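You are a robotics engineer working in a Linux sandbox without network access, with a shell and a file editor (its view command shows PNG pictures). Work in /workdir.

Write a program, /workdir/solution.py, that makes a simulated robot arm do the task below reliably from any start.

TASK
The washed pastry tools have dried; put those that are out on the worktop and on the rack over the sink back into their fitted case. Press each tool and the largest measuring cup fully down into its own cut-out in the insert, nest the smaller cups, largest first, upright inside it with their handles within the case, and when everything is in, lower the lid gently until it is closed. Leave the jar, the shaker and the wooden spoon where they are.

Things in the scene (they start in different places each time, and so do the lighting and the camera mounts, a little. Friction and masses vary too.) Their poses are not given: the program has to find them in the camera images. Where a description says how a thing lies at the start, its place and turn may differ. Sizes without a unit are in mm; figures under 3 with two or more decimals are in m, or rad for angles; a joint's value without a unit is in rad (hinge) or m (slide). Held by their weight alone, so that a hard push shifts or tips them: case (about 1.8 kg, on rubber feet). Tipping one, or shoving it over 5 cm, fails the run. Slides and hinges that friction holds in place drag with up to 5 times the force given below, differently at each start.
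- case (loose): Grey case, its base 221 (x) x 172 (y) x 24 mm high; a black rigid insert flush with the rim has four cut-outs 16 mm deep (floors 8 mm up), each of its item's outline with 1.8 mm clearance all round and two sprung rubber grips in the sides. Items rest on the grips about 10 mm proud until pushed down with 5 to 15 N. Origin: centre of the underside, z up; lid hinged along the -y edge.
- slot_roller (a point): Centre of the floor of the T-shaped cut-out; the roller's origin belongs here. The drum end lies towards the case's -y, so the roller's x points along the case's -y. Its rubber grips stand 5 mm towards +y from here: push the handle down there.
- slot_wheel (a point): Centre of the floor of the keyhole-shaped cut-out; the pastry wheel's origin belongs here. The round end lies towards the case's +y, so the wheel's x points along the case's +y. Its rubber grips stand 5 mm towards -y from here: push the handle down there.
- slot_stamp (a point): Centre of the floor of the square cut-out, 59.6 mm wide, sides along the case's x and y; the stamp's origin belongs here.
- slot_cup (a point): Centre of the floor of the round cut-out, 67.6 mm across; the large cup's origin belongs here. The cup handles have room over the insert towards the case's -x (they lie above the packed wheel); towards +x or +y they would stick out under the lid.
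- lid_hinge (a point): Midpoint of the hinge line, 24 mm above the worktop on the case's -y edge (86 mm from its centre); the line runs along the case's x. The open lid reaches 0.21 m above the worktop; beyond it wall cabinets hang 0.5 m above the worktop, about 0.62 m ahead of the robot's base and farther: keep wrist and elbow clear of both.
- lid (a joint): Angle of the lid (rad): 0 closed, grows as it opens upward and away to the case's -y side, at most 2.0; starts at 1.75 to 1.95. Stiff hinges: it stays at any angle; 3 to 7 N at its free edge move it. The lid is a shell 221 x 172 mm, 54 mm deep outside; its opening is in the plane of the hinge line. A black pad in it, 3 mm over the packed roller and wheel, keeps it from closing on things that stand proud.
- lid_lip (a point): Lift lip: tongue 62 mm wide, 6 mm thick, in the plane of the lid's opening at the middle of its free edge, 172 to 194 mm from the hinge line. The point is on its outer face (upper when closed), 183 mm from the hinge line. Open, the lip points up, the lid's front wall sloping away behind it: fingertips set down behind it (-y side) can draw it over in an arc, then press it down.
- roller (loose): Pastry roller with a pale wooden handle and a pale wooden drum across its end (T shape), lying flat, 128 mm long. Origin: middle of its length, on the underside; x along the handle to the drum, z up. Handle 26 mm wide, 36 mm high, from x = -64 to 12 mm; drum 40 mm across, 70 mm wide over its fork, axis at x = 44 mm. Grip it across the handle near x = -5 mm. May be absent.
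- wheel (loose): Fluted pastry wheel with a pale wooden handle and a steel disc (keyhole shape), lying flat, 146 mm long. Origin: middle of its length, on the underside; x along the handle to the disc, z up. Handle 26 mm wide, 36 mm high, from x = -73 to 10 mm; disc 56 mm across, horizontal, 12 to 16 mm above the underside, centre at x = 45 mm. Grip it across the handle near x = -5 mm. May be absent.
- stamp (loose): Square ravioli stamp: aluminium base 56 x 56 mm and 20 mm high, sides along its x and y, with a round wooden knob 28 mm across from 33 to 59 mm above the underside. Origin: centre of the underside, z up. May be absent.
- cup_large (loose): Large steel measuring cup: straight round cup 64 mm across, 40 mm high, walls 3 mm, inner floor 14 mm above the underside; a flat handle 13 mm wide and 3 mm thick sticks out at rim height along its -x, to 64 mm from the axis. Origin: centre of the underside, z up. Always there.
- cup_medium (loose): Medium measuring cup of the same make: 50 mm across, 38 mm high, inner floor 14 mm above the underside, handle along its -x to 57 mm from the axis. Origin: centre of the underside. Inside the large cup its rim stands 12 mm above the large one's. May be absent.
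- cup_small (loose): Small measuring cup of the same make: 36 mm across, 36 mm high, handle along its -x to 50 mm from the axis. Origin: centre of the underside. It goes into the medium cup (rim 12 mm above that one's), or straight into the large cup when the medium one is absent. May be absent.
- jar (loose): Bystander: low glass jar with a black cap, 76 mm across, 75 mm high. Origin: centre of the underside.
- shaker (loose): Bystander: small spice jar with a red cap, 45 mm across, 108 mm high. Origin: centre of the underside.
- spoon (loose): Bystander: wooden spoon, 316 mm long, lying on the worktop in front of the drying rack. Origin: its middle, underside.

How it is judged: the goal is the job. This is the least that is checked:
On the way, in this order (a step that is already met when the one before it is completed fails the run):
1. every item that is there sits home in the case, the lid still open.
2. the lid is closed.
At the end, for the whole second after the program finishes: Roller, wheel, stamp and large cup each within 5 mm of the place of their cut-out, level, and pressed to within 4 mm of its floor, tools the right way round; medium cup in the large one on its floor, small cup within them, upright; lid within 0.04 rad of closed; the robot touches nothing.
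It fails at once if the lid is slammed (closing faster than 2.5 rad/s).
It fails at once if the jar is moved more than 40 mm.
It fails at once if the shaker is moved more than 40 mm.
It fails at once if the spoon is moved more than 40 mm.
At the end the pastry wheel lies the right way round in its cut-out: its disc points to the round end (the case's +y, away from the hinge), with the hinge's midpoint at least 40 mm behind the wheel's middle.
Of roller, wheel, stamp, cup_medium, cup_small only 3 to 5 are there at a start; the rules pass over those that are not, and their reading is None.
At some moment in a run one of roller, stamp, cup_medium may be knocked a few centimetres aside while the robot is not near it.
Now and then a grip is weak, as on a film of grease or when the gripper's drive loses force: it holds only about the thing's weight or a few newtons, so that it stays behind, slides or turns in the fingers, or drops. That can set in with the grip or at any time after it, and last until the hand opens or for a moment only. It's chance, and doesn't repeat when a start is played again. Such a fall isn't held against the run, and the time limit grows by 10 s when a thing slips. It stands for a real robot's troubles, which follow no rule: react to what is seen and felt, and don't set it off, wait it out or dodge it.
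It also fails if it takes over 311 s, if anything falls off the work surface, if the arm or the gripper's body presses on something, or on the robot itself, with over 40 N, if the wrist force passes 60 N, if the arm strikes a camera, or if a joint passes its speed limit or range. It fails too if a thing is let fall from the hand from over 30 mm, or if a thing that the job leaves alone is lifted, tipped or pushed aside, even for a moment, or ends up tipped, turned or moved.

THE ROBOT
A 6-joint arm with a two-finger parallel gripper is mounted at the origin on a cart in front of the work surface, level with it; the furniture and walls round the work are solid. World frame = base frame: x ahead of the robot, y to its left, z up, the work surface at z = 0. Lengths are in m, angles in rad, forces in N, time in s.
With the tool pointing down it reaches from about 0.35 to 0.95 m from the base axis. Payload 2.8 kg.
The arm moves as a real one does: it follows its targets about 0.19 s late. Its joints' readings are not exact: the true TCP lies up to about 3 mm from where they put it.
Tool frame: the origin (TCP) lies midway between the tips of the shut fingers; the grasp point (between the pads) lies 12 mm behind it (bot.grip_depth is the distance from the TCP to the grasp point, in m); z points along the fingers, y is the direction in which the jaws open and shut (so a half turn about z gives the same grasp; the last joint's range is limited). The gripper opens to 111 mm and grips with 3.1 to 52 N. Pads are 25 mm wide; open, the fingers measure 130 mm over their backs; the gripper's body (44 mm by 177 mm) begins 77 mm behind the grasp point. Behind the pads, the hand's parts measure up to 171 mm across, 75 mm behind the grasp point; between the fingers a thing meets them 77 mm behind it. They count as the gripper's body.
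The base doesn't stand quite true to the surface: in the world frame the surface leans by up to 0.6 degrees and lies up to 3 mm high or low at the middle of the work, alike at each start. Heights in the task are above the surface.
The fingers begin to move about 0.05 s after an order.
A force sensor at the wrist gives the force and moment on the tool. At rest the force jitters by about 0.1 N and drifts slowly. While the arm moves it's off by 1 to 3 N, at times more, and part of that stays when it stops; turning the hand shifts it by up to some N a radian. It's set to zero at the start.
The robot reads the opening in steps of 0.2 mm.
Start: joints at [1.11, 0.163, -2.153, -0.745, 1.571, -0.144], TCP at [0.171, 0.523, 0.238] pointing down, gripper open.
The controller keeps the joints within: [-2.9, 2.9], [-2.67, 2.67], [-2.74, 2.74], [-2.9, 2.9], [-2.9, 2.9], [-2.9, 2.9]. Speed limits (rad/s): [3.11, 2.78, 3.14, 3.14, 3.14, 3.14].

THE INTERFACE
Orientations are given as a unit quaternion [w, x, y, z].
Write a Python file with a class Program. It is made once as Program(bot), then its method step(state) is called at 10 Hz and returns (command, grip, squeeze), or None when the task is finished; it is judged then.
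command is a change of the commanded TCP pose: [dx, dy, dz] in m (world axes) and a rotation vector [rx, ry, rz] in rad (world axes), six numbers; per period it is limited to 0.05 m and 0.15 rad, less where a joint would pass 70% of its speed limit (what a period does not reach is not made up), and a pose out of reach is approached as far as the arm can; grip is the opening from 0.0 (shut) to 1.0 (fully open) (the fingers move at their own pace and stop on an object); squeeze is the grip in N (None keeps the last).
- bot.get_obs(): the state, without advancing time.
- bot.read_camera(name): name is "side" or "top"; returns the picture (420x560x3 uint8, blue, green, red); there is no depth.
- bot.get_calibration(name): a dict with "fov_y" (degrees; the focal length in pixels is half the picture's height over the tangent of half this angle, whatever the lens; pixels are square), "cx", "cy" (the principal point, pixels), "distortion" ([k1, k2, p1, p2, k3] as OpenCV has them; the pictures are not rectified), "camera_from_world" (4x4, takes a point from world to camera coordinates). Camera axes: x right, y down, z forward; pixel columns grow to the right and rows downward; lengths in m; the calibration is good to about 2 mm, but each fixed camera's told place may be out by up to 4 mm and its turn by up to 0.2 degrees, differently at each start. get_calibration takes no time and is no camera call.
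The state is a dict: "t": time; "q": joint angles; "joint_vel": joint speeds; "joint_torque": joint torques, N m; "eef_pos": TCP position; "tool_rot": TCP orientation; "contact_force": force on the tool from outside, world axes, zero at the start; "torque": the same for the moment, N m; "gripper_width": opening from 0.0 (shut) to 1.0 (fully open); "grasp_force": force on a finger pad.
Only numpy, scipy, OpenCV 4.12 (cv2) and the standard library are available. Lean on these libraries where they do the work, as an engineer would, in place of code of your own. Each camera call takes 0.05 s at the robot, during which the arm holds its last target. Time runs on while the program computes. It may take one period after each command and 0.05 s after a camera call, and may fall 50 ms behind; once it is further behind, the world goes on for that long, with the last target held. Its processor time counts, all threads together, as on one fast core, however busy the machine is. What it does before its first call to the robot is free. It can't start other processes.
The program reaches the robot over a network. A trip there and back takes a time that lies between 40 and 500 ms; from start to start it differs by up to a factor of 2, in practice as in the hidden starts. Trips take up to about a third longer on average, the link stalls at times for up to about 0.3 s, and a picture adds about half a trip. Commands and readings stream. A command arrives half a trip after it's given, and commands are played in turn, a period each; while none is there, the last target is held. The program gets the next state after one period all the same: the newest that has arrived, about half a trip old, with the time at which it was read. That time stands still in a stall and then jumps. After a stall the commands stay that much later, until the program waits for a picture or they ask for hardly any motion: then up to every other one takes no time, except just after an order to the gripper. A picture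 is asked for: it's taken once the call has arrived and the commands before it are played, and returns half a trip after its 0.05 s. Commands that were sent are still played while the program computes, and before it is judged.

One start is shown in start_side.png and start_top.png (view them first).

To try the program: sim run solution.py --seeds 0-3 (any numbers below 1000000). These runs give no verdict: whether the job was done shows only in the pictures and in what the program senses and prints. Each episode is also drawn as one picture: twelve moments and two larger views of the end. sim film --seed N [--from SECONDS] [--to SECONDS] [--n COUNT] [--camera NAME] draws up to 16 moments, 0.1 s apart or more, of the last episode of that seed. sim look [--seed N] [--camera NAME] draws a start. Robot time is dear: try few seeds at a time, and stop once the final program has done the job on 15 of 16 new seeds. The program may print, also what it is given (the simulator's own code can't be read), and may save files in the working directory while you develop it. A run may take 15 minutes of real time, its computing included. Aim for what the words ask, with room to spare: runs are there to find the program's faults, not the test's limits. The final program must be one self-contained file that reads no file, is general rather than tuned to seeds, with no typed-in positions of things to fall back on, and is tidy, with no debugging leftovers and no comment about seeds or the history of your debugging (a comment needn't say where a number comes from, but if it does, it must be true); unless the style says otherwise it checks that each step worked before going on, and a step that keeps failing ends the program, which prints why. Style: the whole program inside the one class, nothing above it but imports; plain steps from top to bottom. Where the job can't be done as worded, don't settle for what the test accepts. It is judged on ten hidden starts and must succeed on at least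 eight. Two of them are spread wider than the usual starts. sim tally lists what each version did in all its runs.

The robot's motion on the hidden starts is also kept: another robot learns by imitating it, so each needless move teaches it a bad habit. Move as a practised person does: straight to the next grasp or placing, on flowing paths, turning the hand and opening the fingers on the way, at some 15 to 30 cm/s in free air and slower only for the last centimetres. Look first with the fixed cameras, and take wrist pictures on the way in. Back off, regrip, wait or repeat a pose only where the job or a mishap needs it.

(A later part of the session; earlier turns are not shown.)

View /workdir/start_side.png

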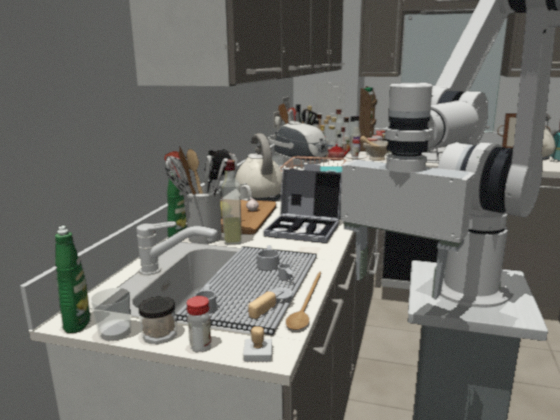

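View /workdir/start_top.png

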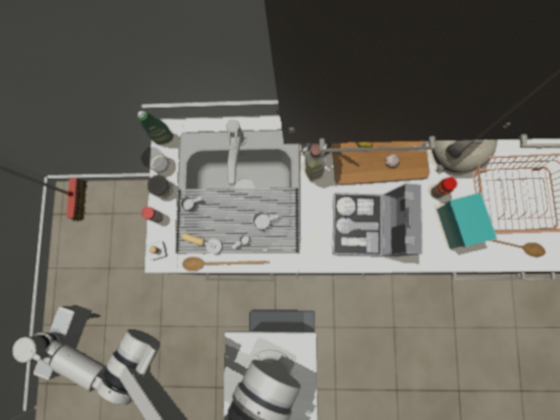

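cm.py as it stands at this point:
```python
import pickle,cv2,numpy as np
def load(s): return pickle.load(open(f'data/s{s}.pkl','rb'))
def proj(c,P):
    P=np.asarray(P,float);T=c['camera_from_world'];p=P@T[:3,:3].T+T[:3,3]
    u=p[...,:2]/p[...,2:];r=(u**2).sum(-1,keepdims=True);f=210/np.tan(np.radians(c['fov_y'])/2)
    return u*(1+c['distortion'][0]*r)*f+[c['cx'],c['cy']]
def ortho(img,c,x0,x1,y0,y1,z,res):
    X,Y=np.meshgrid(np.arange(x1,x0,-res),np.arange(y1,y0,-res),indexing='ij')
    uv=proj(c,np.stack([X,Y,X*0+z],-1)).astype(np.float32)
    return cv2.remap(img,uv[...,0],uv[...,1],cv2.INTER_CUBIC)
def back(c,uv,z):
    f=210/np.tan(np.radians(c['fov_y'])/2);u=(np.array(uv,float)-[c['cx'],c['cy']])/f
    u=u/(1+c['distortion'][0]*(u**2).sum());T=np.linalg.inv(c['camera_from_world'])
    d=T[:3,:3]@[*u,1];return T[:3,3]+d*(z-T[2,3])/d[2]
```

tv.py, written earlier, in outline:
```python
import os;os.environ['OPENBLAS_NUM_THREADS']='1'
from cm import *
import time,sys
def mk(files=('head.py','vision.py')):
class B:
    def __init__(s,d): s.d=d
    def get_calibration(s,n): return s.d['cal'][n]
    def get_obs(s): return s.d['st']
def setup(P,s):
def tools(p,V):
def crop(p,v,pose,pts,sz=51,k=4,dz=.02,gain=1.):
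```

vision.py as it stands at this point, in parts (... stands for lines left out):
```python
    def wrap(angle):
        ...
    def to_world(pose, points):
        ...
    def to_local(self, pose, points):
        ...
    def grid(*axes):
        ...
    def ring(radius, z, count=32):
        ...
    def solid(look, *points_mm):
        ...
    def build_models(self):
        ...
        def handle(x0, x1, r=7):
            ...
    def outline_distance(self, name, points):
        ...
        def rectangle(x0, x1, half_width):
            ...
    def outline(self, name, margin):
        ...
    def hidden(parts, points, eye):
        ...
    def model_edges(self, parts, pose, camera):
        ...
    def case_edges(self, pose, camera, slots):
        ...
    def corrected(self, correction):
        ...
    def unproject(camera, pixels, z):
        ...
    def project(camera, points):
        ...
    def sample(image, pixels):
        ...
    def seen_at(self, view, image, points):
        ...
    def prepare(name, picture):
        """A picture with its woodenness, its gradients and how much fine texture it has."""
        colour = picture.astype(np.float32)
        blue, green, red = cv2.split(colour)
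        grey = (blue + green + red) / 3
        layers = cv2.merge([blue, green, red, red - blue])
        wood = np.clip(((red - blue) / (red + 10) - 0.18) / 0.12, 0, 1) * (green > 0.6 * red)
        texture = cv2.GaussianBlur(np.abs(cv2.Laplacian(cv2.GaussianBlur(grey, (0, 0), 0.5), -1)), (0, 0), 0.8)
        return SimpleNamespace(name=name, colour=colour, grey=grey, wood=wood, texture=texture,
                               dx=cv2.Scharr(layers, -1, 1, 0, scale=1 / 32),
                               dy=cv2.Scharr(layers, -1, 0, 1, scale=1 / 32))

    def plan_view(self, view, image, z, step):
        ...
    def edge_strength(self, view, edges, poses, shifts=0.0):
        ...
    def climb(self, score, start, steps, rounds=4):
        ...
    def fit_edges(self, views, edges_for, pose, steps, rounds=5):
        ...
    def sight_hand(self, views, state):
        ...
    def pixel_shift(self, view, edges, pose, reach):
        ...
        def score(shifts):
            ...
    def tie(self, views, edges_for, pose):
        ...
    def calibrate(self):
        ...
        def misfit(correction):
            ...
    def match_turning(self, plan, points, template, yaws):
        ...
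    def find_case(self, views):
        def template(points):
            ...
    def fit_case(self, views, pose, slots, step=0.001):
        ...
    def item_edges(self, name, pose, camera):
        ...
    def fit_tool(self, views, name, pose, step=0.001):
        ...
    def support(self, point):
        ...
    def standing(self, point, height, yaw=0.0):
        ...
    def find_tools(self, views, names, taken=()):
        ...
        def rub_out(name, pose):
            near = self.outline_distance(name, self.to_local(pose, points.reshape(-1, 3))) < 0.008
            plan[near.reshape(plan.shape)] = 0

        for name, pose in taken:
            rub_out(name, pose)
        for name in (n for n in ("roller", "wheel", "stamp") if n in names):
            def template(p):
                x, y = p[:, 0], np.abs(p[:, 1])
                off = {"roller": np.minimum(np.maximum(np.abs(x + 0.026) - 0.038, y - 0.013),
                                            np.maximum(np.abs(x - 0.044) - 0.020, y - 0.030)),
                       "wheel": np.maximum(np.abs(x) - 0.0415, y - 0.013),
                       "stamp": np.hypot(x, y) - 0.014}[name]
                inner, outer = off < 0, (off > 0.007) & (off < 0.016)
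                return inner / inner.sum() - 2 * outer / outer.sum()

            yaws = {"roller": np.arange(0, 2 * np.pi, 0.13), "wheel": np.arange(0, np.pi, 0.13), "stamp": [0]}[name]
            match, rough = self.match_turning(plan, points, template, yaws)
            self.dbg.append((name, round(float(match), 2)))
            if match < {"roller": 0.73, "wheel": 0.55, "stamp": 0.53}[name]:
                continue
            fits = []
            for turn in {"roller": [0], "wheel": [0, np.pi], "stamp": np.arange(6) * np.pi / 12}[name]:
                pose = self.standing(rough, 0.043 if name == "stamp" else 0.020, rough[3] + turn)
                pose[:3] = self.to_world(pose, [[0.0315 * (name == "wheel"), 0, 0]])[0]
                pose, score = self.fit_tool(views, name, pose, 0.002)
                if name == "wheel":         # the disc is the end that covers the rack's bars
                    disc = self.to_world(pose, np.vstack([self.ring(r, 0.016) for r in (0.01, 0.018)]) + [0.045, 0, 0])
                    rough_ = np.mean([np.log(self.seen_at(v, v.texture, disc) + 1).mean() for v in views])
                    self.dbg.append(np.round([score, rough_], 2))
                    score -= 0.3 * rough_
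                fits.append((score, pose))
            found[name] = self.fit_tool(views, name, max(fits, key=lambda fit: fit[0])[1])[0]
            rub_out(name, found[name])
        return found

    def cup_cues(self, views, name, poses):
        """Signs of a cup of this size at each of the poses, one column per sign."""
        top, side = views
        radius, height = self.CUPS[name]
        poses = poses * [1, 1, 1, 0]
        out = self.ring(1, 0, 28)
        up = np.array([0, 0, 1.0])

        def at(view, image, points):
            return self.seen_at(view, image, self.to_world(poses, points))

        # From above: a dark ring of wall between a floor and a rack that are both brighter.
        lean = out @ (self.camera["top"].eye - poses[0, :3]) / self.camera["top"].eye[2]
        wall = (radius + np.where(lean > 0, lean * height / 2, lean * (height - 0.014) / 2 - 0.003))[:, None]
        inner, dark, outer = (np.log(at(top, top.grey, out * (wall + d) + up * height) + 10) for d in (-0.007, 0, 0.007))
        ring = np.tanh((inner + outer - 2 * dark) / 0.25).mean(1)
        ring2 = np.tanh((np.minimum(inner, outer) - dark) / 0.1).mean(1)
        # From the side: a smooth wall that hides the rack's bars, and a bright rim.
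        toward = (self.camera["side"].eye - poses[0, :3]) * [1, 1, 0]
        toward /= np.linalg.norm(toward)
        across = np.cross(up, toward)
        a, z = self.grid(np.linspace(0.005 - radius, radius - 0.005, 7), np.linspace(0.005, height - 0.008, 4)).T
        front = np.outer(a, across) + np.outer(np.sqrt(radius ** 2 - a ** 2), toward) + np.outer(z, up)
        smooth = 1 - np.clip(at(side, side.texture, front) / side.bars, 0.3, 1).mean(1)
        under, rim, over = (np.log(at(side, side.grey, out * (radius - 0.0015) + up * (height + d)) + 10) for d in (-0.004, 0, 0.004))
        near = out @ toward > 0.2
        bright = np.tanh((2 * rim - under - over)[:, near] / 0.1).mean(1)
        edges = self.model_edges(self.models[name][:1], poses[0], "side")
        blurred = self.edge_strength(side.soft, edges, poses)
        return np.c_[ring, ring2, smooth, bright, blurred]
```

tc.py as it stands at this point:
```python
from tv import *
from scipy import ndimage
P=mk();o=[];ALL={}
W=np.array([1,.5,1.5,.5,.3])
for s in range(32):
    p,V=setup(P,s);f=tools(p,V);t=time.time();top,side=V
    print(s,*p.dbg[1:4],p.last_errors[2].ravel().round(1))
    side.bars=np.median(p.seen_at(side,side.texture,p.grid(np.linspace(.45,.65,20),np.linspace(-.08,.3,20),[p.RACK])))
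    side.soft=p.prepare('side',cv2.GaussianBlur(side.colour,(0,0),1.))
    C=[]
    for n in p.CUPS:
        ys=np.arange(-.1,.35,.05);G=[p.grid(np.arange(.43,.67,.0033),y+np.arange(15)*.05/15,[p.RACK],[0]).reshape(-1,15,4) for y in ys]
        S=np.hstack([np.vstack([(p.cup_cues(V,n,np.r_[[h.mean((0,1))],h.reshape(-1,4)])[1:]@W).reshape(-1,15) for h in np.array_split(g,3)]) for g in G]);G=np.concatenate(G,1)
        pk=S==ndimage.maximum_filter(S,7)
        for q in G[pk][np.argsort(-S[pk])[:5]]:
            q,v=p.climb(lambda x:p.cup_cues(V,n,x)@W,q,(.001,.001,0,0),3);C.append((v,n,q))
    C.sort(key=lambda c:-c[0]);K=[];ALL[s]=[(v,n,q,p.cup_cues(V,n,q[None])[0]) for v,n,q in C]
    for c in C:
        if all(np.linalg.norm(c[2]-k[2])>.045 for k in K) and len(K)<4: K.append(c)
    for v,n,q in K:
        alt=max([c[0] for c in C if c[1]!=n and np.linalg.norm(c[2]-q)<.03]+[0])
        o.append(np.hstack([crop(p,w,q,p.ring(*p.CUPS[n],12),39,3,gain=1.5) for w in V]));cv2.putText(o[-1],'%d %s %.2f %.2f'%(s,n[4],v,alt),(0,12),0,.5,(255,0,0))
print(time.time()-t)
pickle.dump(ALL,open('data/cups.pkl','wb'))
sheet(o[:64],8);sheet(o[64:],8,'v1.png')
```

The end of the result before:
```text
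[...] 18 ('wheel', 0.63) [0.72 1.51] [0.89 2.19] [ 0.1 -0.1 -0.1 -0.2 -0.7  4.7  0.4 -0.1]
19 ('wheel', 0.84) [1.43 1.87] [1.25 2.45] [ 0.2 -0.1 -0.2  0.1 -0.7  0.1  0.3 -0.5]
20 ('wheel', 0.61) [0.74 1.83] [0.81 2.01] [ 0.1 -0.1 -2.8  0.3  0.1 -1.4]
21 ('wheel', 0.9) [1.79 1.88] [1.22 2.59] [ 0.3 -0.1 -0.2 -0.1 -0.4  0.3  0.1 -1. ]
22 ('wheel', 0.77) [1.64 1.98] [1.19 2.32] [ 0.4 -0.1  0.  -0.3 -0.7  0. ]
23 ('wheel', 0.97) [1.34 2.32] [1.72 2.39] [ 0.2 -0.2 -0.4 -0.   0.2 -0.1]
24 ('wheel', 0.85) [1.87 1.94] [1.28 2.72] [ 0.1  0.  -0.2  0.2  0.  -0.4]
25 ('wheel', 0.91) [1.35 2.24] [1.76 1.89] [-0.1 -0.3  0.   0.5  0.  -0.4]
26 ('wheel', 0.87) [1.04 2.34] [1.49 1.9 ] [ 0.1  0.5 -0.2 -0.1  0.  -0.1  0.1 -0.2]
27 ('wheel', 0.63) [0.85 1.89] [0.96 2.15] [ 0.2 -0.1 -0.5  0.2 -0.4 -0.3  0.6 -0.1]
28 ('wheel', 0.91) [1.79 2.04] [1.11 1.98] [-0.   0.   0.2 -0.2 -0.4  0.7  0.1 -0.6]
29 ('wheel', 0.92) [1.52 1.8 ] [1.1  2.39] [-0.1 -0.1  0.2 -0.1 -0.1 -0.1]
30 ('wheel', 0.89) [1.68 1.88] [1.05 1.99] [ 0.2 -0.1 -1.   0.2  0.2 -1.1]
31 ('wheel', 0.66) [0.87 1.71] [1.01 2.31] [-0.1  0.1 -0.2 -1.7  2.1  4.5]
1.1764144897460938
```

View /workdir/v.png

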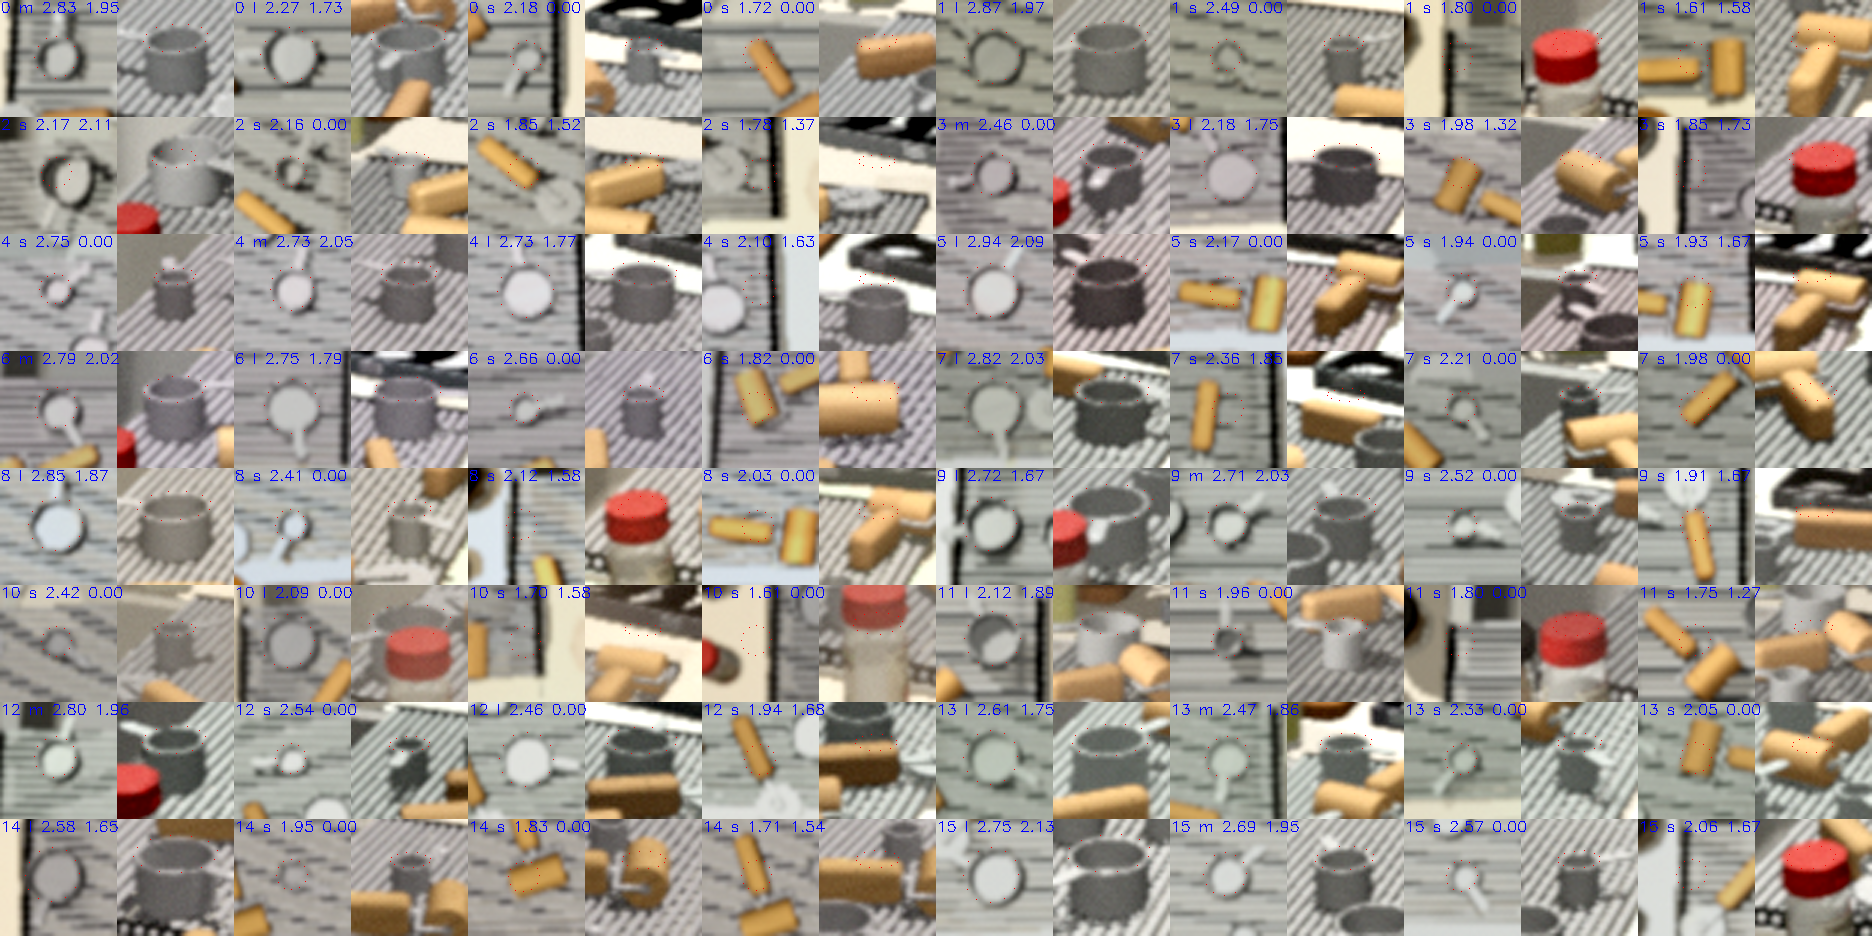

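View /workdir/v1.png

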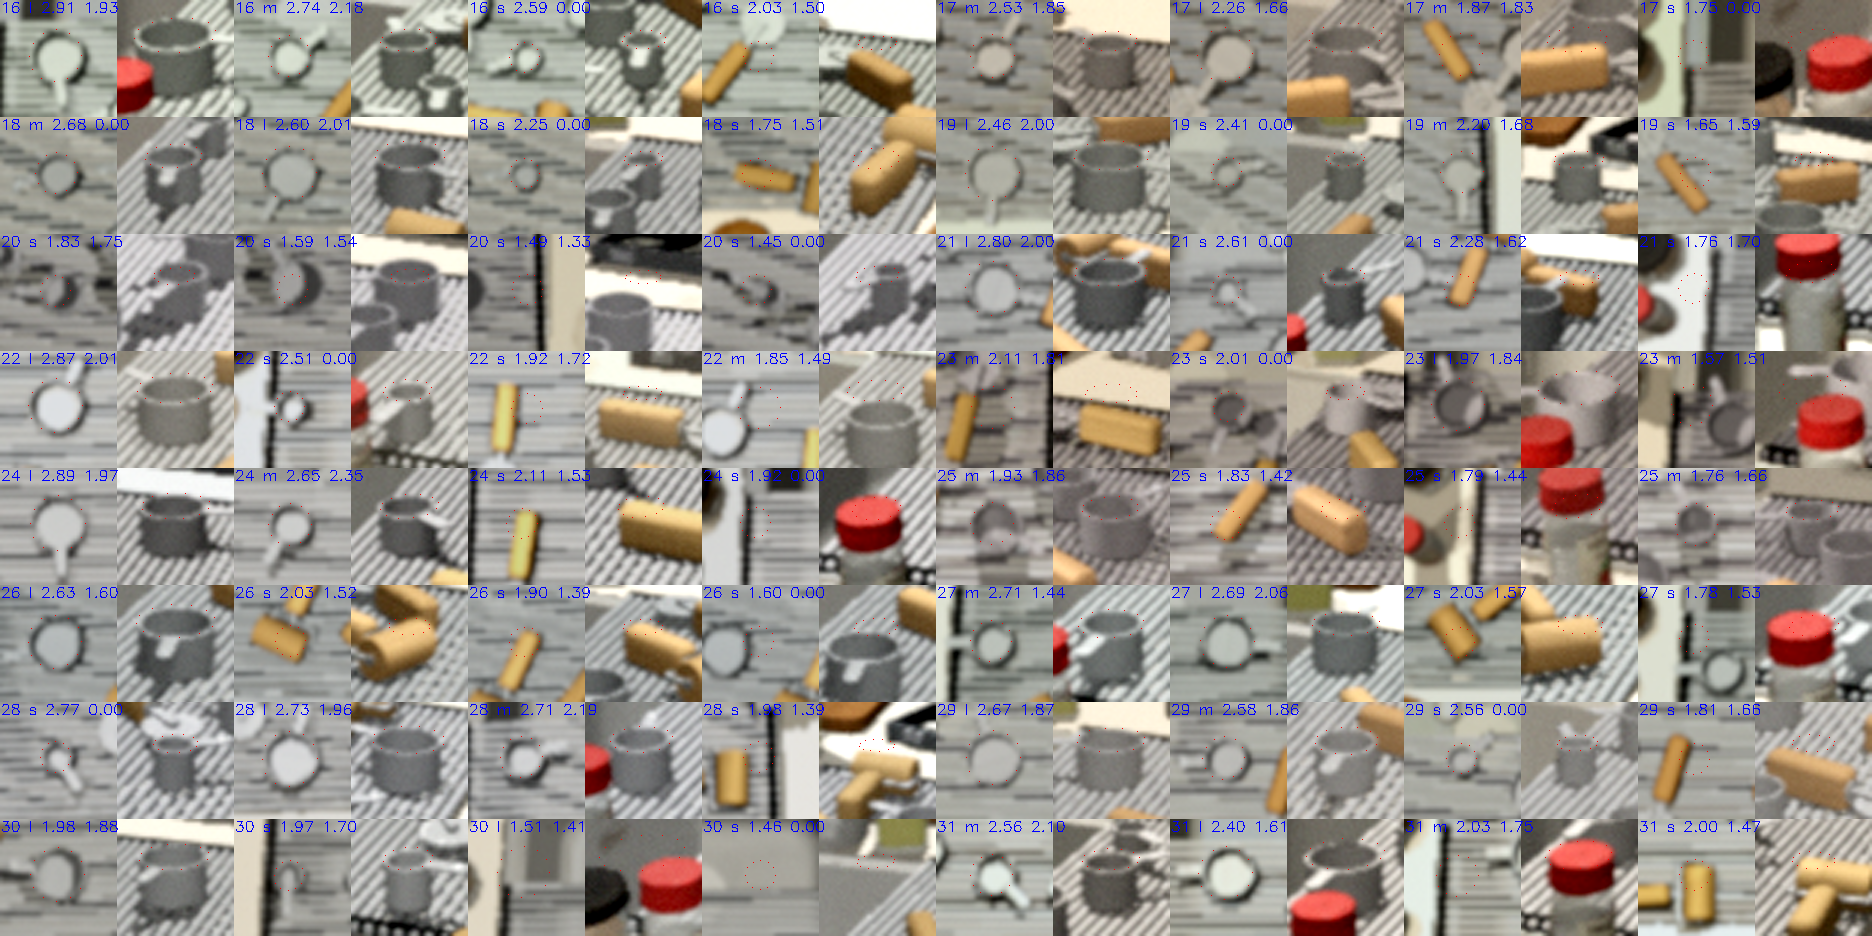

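```bash
cd /workdir; python3 -c "
from cm import *
o=[]
for s in (20,23,25,30):
    d=load(s)
    t=ortho(d['img']['top'][0],d['cal']['top'],.40,.70,-.13,.42,0.05,.0007)
    u=proj(d['cal']['side'],[.53,.2,.02]).round().astype(int)
    si=cv2.resize(d['img']['side'][0][u[1]-55:u[1]+40,u[0]-85:u[0]+85],None,fx=t.shape[0]/95,fy=t.shape[0]/95,interpolation=cv2.INTER_CUBIC)
    o.append(np.hstack([t,si]))
cv2.imwrite('v.png',np.clip((np.vstack(o)-50.)*1.8,0,255).astype(np.uint8))
"
```

View /workdir/v.png

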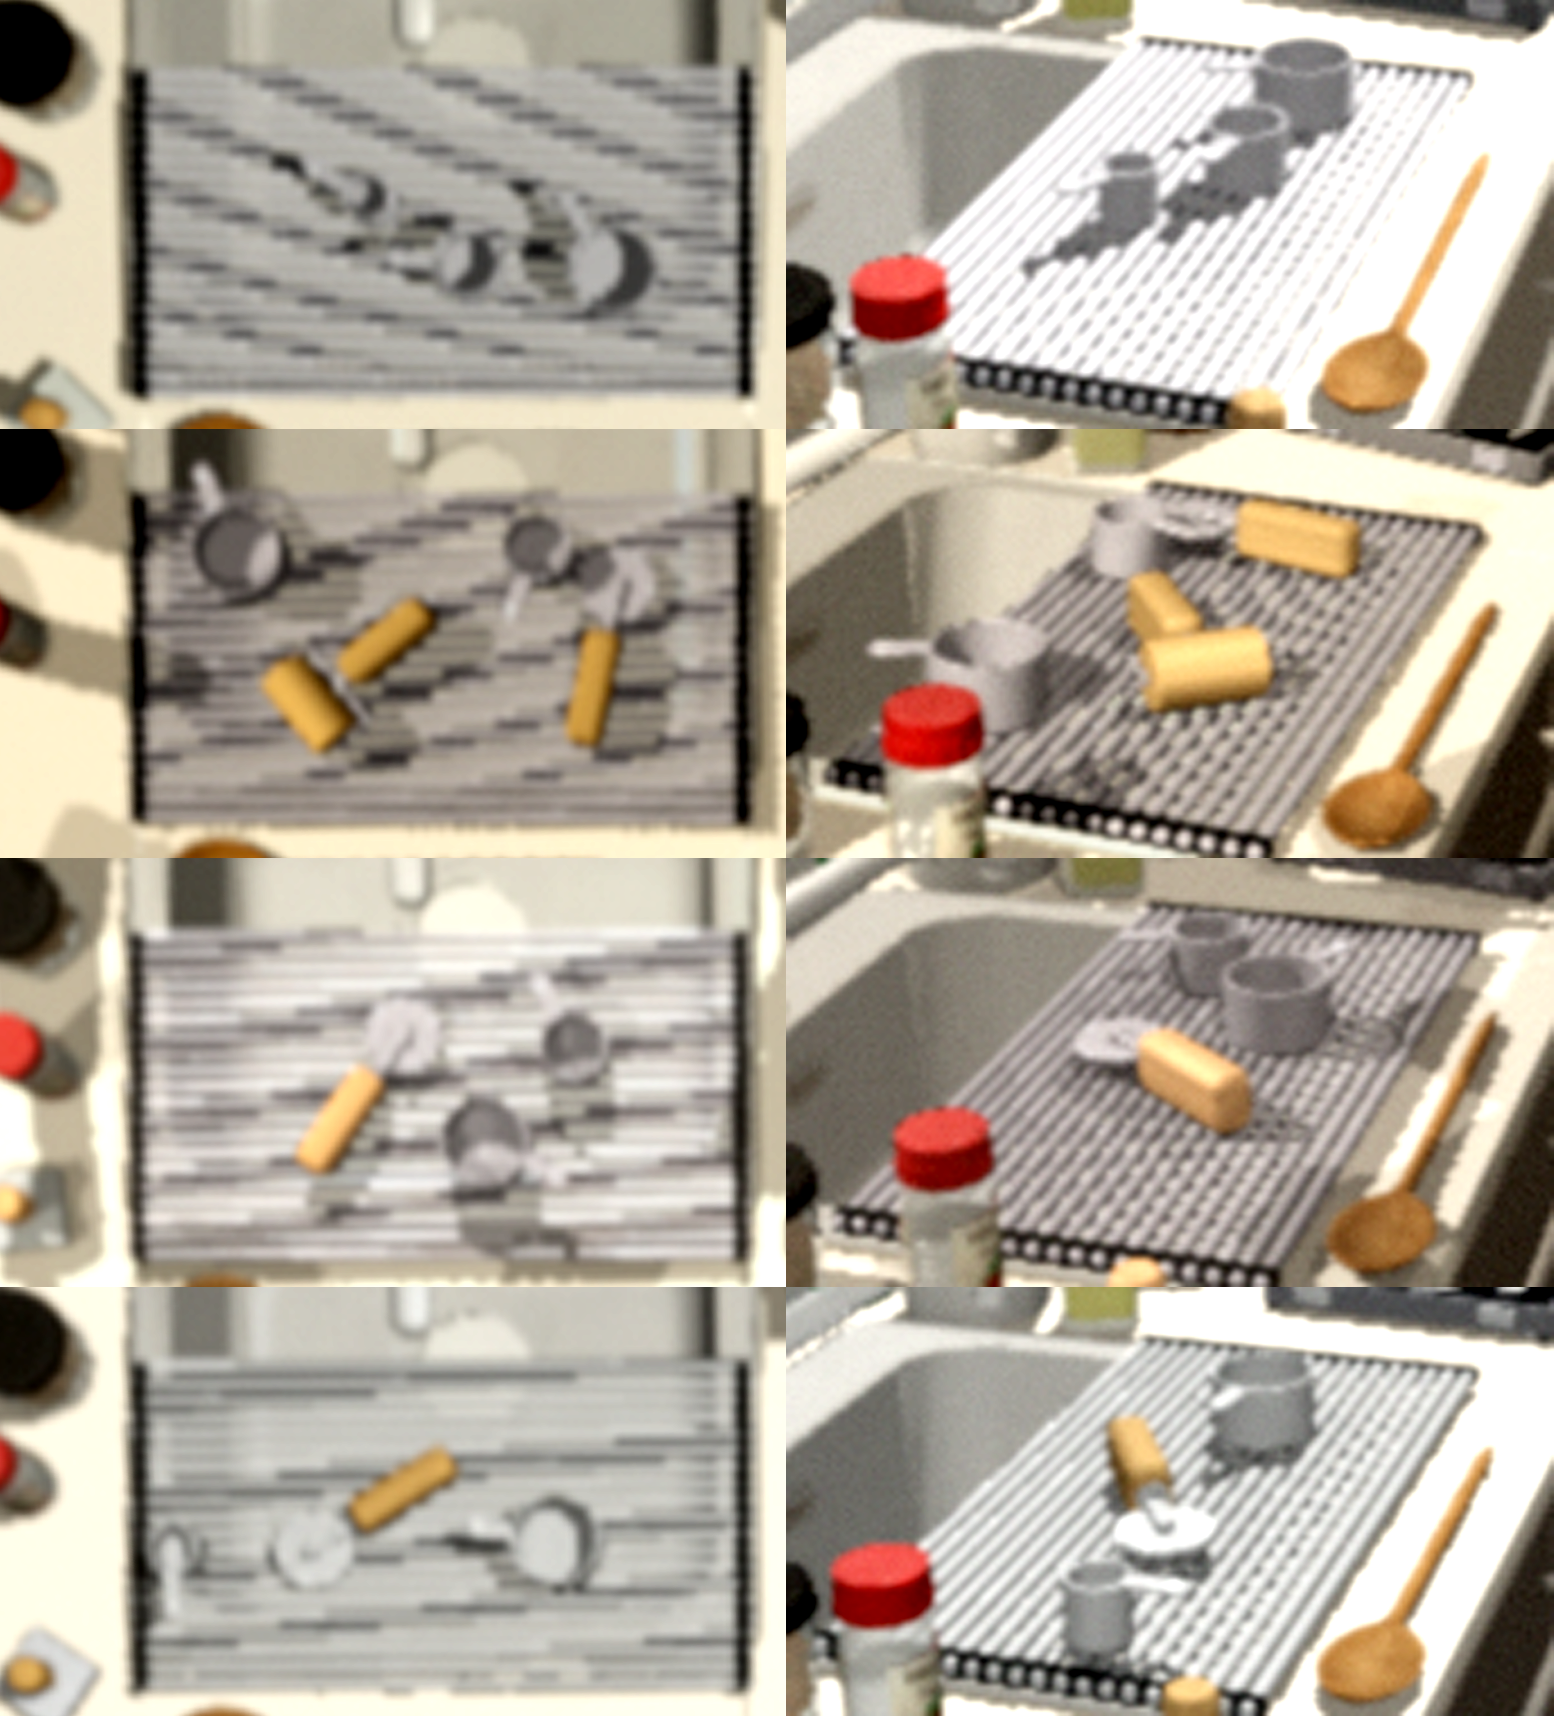

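```bash
cd /workdir; python3 - <<'E'
s=open('vision.py').read()
s=s.replace('''            found[name] = self.fit_tool(views, name, max(fits, key=lambda fit: fit[0])[1])[0]
            rub_out(name, found[name])
''','''            pose, score = self.fit_tool(views, name, max(fits, key=lambda fit: fit[0])[1])
            if name == "stamp" or match + score > 1.85:
                found[name] = pose
                rub_out(name, pose)
''')
s=s[:s.index("    def cup_cues")]+'''    def cup_cues(self, views, name, poses):
        """Signs of a cup of this size at each of the poses, one column per sign."""
        top, side = views
        radius, height = self.CUPS[name]
        poses = poses * [1, 1, 1, 0]
        middle = poses[:, :3].mean(0)
        out = self.ring(1, 0, 24)
        up = np.array([0, 0, 1.0])
        around = np.cross(up, out)
        F = {}

        def at(view, image, points):
            return self.seen_at(view, image, poses[:, None, :3] + points)

        def aligned(view, points, directions):
            camera = self.camera[view.name]
            along = self.project(camera, middle + points + 0.001 * directions) - self.project(camera, middle + points)
            twice = 2 * np.arctan2(along[:, 1], along[:, 0])
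            return -(at(view, view.grain, points) * np.c_[np.cos(twice), np.sin(twice)]).sum(-1)

        lean = out @ (self.camera["top"].eye - middle) / self.camera["top"].eye[2]
        wall = (radius + np.where(lean > 0, lean * height / 2, lean * (height - 0.014) / 2 - 0.003))[:, None]
        inner, dark, outer = (at(top, top.log, out * (wall + d) + up * height) for d in (-0.007, 0, 0.007))
        F['ring'] = np.tanh((inner + outer - 2 * dark) / 0.25).mean(1)
        F['ring2'] = np.tanh((np.minimum(inner, outer) - dark) / 0.1).mean(1)
        F['ringo'] = np.tanh((outer - dark) / 0.1).mean(1)
        for d in (-0.007, -0.0035, 0, 0.0035, 0.007):
            F['al%g' % d] = aligned(top, out * (wall + d) + up * height, around).mean(1)
        F['alrim'] = aligned(top, out * (radius - 0.004) + up * height, around).mean(1)
        floor = np.vstack([out[::2] * (radius - 0.012), out[::4] * (radius - 0.012) / 2]) + up * 0.025
        F['floorgrain'] = aligned(top, floor, floor * 0 + [0, 1, 0]).mean(1)
        F['tint'] = at(top, top.tint, out * radius + up * height).mean(1)
        toward = (self.camera["side"].eye - middle) * [1, 1, 0]
        toward /= np.linalg.norm(toward)
        across = np.cross(up, toward)
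        a, z = self.grid(np.linspace(0.005 - radius, radius - 0.005, 7), np.linspace(0.005, height - 0.008, 4)).T
        front = np.outer(a, across) + np.outer(np.sqrt(radius ** 2 - a ** 2), toward) + np.outer(z, up)
        tex = np.clip(at(side, side.texture, front) / side.bars, 0.3, 1)
        F['front'] = tex.mean(1)
        F['fronttint'] = at(side, side.tint, front).mean(1)
        L = at(side, side.log, front).reshape(-1, 7, 4)
        F['frontvert'] = np.tanh(np.abs(np.diff(L, axis=2)) / 0.06).mean((1, 2))
        F['frontbright'] = np.clip(L.mean((1, 2)) - side.level, 0, 0.4)
        F['inside'] = np.clip(at(side, side.texture, np.outer(np.linspace(-.6, .6, 5) * radius, across) + up * height) / side.bars, 0.3, 1).mean(1)
        a, z = self.grid([-1, 1], np.linspace(0.006, height - 0.004, 6)).T
        F['beside'] = np.clip(at(side, side.texture, np.outer(a * (radius + 0.004), across) + np.outer(z, up)) / side.bars, 0.3, 1).mean(1)
        F['sides'] = aligned(side, np.outer(a * (radius - .001), across) + np.outer(z, up), np.outer(a, up)).mean(1)
        under, rim, over = (at(side, side.log, out * (radius - 0.0015) + up * (height + d)) for d in (-0.004, 0, 0.004))
        near = out @ toward > 0.2
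        far = out @ toward < -0.2
        b = np.tanh((2 * rim - under - over) / 0.1)
        F['rimnear'] = b[:, near].mean(1)
        F['rimfar'] = np.tanh((rim - under) / 0.06)[:, far].mean(1)
        al = [aligned(side, out * (radius - 0.0015) + up * (height + d), around) for d in (-0.0025, 0.0025)]
        F['alnear'] = (al[0] + al[1])[:, near].mean(1)
        F['alfar'] = al[0][:, far].mean(1)
        F['foot'] = aligned(side, out[near] * radius, around[near]).mean(1)
        F['size'] = np.full(len(poses), radius * 30)
        self.names = list(F)
        return np.array(list(F.values())).T
'''
s=s.replace('''        return SimpleNamespace(name=name, colour=colour, grey=grey, wood=wood, texture=texture,
''','''        log = np.log(grey + 10)
        gx, gy = cv2.Scharr(log, -1, 1, 0, scale=1 / 32), cv2.Scharr(log, -1, 0, 1, scale=1 / 32)
        grain = cv2.merge([gx * gx - gy * gy, 2 * gx * gy]) / (gx * gx + gy * gy + 0.015 ** 2)[..., None]
        tint = np.clip(((red - blue) / (red + 10) - 0.18) / 0.12, 0, 1)
        return SimpleNamespace(name=name, colour=colour, grey=grey, wood=wood, texture=texture, log=log, grain=grain, tint=tint,
''')
open('vision.py','w').write(s)
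E
cat > tc2.py <<'E'
from tv import *
from scipy import ndimage
from scipy.optimize import minimize
from multiprocessing import Pool
P=mk();ALL=pickle.load(open('data/cups.pkl','rb'))
has='lms ls ls lm lms ls lms ls ls lms ls ls lms lms ls lms lms lm lms lms lms ls ls lm lm lm l lm lms lms ls lm'.split()
man={20:dict(s=(.566,.17),m=(.517,.094),l=(.512,-.008)),23:dict(l=(.615,.253),m=(.619,.044)),25:dict(m=(.569,.018),l=(.503,.08)),5:dict(s=(.61,.02)),7:dict(s=(.62,.06)),2:dict(s=(.58,-.02))}
def prep(s):
    p,V=setup(P,s);f=tools(p,V);top,side=V
    G=p.grid(np.linspace(.45,.65,20),np.linspace(-.08,.3,20),[p.RACK])
    side.bars=np.median(p.seen_at(side,side.texture,G));side.level=np.median(p.seen_at(side,side.log,G));return p,V,f
def job(a):
    s,W,lab=a;p,V,f=prep(s);rows=[]
    for n in lab:
        lab[n]=p.climb(lambda x:p.cup_cues(V,n,x)@W,lab[n],(.0025,.0025,0,0),4)[0];rows.append((s,1,n,lab[n],p.cup_cues(V,n,lab[n][None])[0]))
    for n in p.CUPS:
        ys=np.arange(-.1,.35,.05);G=[p.grid(np.arange(.43,.67,.0033),y+np.arange(15)*.05/15,[p.RACK],[0]).reshape(-1,15,4) for y in ys]
        S=np.hstack([np.vstack([(p.cup_cues(V,n,h.reshape(-1,4))@W).reshape(-1,15) for h in np.array_split(g,3)]) for g in G]);G=np.concatenate(G,1)
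        pk=S==ndimage.maximum_filter(S,5)
        for q in G[pk][np.argsort(-S[pk])[:14]]:
            q,v=p.climb(lambda x:p.cup_cues(V,n,x)@W,q,(.001,.001,0,0),2)
            if n not in lab or np.linalg.norm(q-lab[n])>.008: rows.append((s,0,n,q,p.cup_cues(V,n,q[None])[0]))
    return rows,lab
def train(X,y,lam=.02):
    X=np.c_[X,np.ones(len(X))];w8=np.where(y>0,6,1);sg=2*y-1
    def F(w):
        m=sg*(X@w);return (w8*np.logaddexp(0,-m)).sum()+lam*(w[:-1]**2).sum(),-X.T@(w8*sg/(1+np.exp(m.clip(-50,50))))+2*lam*np.r_[w[:-1],0]
    o=minimize(F,np.zeros(X.shape[1]),jac=True,method='L-BFGS-B');return o.x,o.fun
if __name__=='__main__':
    LAB={}
    for s in range(32):
        LAB[s]={}
        for n in P.CUPS:
            if n[4] in has[s]: LAB[s][n]=np.r_[man[s][n[4]],P.RACK,0] if n[4] in man.get(s,{}) else [c[2] for c in ALL[s] if c[1]==n][0]
    p,V,f=prep(0);p.cup_cues(V,'cup_large',np.array([[.5,0,0,0]]));N=p.names
    W=np.array([{'ring':1,'al-0.0035':1,'al0.0035':1,'front':-1.5,'rimnear':.5,'alnear':.5,'beside':.5}.get(n,0) for n in N]);neg=[]
    for it in range(3):
        with Pool(4) as pl: out=pl.map(job,[(s,W,LAB[s]) for s in range(32)])
        LAB={s:o[1] for s,o in enumerate(out)};rows=sum([o[0] for o in out],[]);neg+=[r for r in rows if not r[1]];rows=[r for r in rows if r[1]]+neg
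        X=np.array([r[4] for r in rows]);y=np.array([r[1] for r in rows]);w,_=train(X,y,.1);W=w[:-1];v=X@W+w[-1]
        print([(r[0],r[2][4],round(float(a),1)) for a,r in sorted(zip(v[y>0],rows),key=lambda t:t[0])[:8]],[(r[0],r[2][4],round(float(a),1),r[3][:2]) for a,r in sorted(zip(v[y==0],neg),key=lambda t:-t[0])[:8]])
    print(dict(zip(N,W.round(1).tolist())));pickle.dump((rows,LAB,N),open('data/cups2.pkl','wb'))
    sel=[];sd=np.array([r[0] for r in rows])
    for k in range(12):
        j=min([j for j in range(len(N)) if j not in sel],key=lambda j:train(X[:,sel+[j]],y,.1)[1]);sel.append(j);v=np.zeros(len(y))
        for f in range(8):
            w,_=train(X[sd%8!=f][:,sel],y[sd%8!=f],.1);v[sd%8==f]=X[sd%8==f][:,sel]@w[:-1]+w[-1]
        print(N[j],np.sort(v[y>0])[:4],np.sort(v[y==0])[::-1][:4],train(X[:,sel],y,.1)[0].round(1))
E
time python3 tc2.py
```

```text
[(5, 's', 0.3), (20, 's', 0.3), (11, 's', 1.1), (23, 'l', 1.8), (20, 'm', 2.0), (0, 's', 2.1), (30, 's', 2.6), (17, 'l', 2.9)] [(25, 'm', 0.8, array([0.51, 0.09])), (1, 'm', 0.5, array([0.51, 0.07])), (10, 'm', 0.5, array([0.6 , 0.08])), (31, 's', 0.2, array([0.6 , 0.03])), (20, 's', 0.0, array([0.56, 0.16])), (25, 's', -0.1, array([0.58, 0.02])), (17, 'l', -0.6, array([0.53, 0.01])), (3, 'm', -0.6, array([ 0.48, -0.03]))]
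[(20, 's', -2.4), (0, 's', 1.9), (20, 'm', 2.0), (23, 'l', 2.0), (11, 'l', 2.1), (11, 's', 2.2), (5, 's', 2.4), (23, 'm', 2.6)] [(25, 's', 2.8, array([0.58, 0.02])), (13, 'l', 0.0, array([ 0.59, -0.04])), (25, 'm', -0.0, array([0.51, 0.09])), (23, 's', -0.8, array([0.62, 0.05])), (25, 'm', -0.8, array([0.51, 0.09])), (10, 'm', -0.9, array([0.6 , 0.08])), (18, 'l', -1.0, array([0.58, 0.13])), (31, 's', -1.1, array([0.6 , 0.02]))]
[(20, 's', -3.5), (20, 'm', 1.6), (11, 's', 1.8), (11, 'l', 1.9), (0, 's', 2.0), (23, 'l', 2.0), (5, 's', 2.2), (20, 'l', 2.3)] [(25, 's', 1.3, array([0.58, 0.02])), (25, 's', 1.3, array([0.58, 0.02])), (13, 'l', -0.4, array([ 0.59, -0.04])), (13, 'l', -0.5, array([ 0.59, -0.04])), (25, 'm', -1.0, array([0.51, 0.09])), (25, 'm', -1.0, array([0.51, 0.09])), (18, 'l', -1.3, array([0.58, 0.13])), (18, 'l', -1.4, array([0.58, 0.13]))]
{'ring': 2.1, 'ring2': 1.6, 'ringo': 6.5, 'al-0.007': 1.7, 'al-0.0035': 2.1, 'al0': 0.9, 'al0.0035': 2.1, 'al0.007': -2.9, 'alrim': 5.8, 'floorgrain': -2.1, 'tint': -1.6, 'front': -1.9, 'fronttint': -1.0, 'frontvert': -3.6, 'frontbright': -0.5, 'inside': 0.4, 'beside': 2.0, 'sides': 1.7, 'rimnear': 3.7, 'rimfar': 1.7, 'alnear': -1.0, 'alfar': 4.1, 'foot': 2.7, 'size': -2.6}
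al-0.007 [-7.41 -2.98 -2.51 -2.06] [3.44 3.27 3.02 2.94] [12.9 -7.8]
ringo [-7.91 -4.57 -4.09 -2.17] [2.29 2.22 1.43 1.22] [ 11.6   9.5 -11.5]
alfar [-9.05 -3.5  -1.15 -0.39] [0.62 0.36 0.22 0.22] [ 11.4   9.    6.4 -14.1]
frontvert [-7.74 -2.06 -1.49 -0.62] [0.44 0.44 0.44 0.44] [10.1  7.9  5.8 -5.9 -9.4]
rimnear [-7.68 -0.94 -0.72 -0.39] [1.67 1.52 0.9  0.31] [  9.1   7.6   5.   -5.9   3.2 -10. ]
rimfar [-6.74 -0.63  0.1   0.13] [2.08 2.08 0.69 0.69] [  8.1   8.7   4.2  -6.5   3.9   1.9 -10. ]
alrim [-6.32 -2.04 -0.63 -0.06] [2.3 2.3 0.4 0.4] [  5.3   7.8   4.6  -5.8   4.2   1.9   5.1 -11.2]
foot [-5.53 -0.67  0.06  0.2 ] [1.9  1.9  0.34 0.24] [  3.9   8.4   4.4  -6.    4.1   1.9   6.2   3.9 -12.6]
ring [-7.37 -1.53 -0.46  0.01] [1.67 1.67 0.49 0.49] [  2.9   6.9   4.8  -5.8   4.3   1.7   6.3   3.2   2.6 -12.3]
size [-7.11 -1.33 -0.64  0.3 ] [ 2.2   2.2  -0.03 -0.03] [  3.6   7.    4.6  -5.6   4.3   1.9   6.6   2.9   2.1  -2.8 -10.6]
beside [-7.11 -1.19 -0.64  0.64] [ 1.98  1.98 -0.4  -0.4 ] [  3.1   7.    4.7  -5.4   4.2   1.8   6.6   2.7   2.2  -2.8   2.6 -12.5]
floorgrain [-7.01 -1.13 -0.6  -0.01] [ 2.24  2.24 -0.38 -0.38] [  3.2   6.9   4.4  -5.3   3.8   1.9   6.6   2.8   2.7  -2.5   2.8  -1.5 -12.9]

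real	0m44.938s
user	2m50.042s
sys	0m1.706s
```

```bash
cd /workdir; cat >> vision.py <<'E'

    def handle_cues(self, views, name, pose, yaws):
        radius, height = self.CUPS[name]
        poses = np.c_[np.tile(pose[:3], (len(yaws), 1)), yaws]
        line = self.grid(-radius - np.linspace(0.005, 0.028, 9), [0], [height])
        F = {}
        for view in views:
            camera = self.camera[view.name]
            middle = self.project(camera, self.to_world(poses, line))
            along = middle[:, -1:] - middle[:, :1]
            along /= np.linalg.norm(along, axis=-1, keepdims=True)
            normal = along[..., ::-1] * [1, -1]
            half = np.abs(((self.project(camera, self.to_world(poses, line + [0, 0.0065, 0])) - middle) * normal).sum(-1, keepdims=True))
            left, strip, right = (self.sample(view.log, middle + k * (half + 1.5) * normal) for k in (-1, 0, 1))
            twice = 2 * np.arctan2(along[..., 1], along[..., 0])
            grain = sum(self.sample(view.grain, middle + k * (half + 0.3) * normal) for k in (-1, 1))
            n = view.name
            F[n + 'ridge'] = np.tanh((2 * strip - left - right) / 0.25).mean(1)
            F[n + 'ridge2'] = np.tanh((strip - np.maximum(left, right)).mean(1) / 0.1)
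            F[n + 'al'] = -(grain * np.stack([np.cos(twice), np.sin(twice)], -1)).sum(-1).mean(1) / 2
            wide = np.hstack([self.sample(view.log, middle + k * np.maximum(half - 1, 0) * normal) for k in (-1, 1)])
            F[n + 'var'] = np.tanh(wide.std(1) / 0.06)
            level = np.percentile(self.seen_at(view, view.log, self.grid(np.linspace(.45,.65,30),np.linspace(-.08,.3,20),[self.RACK])), 75)
            F[n + 'bright'] = np.clip(wide - level, -0.2, 0.1).mean(1) * 5
            F[n + 'white'] = np.clip(wide - level - .2, 0, 0.1).mean(1) * 10
        self.hnames = list(F)
        return np.array(list(F.values())).T
E
cat > th.py <<'E'
from tc2 import *
rows,LAB,N=pickle.load(open('data/cups2.pkl','rb'));o=[];Y=np.arange(72)*np.pi/36;W=np.array([1,0,1,-.5,1,-.5]*2);HH=[]
for s in range(32):
    p,V,f=prep(s)
    for n,q in LAB[s].items():
        X=p.handle_cues(V,n,q,Y);v=X@W;k=v.argmax();q=np.r_[q[:3],Y[k]];m=v.max()-v[np.abs(p.wrap(Y-Y[k]))>.5].max();r,h=p.CUPS[n];HH.append((s,n,X,k))
        o.append(np.hstack([crop(p,w,q,np.r_[p.ring(r,h,12),p.grid(-r-np.arange(.034,.045,.0007),[0],[h])],39 if w.name=='top' else 57,3,.03,2.)[(0 if w.name=='top' else 27):][:117] for w in V]));cv2.putText(o[-1],'%d %s %.2f %.2f'%(s,n[4],v.max(),m),(0,12),0,.5,(255,0,0))
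sheet(o,7);pickle.dump((HH,p.hnames),open('data/h.pkl','wb'))
E
python3 th.py
```

View /workdir/v.png

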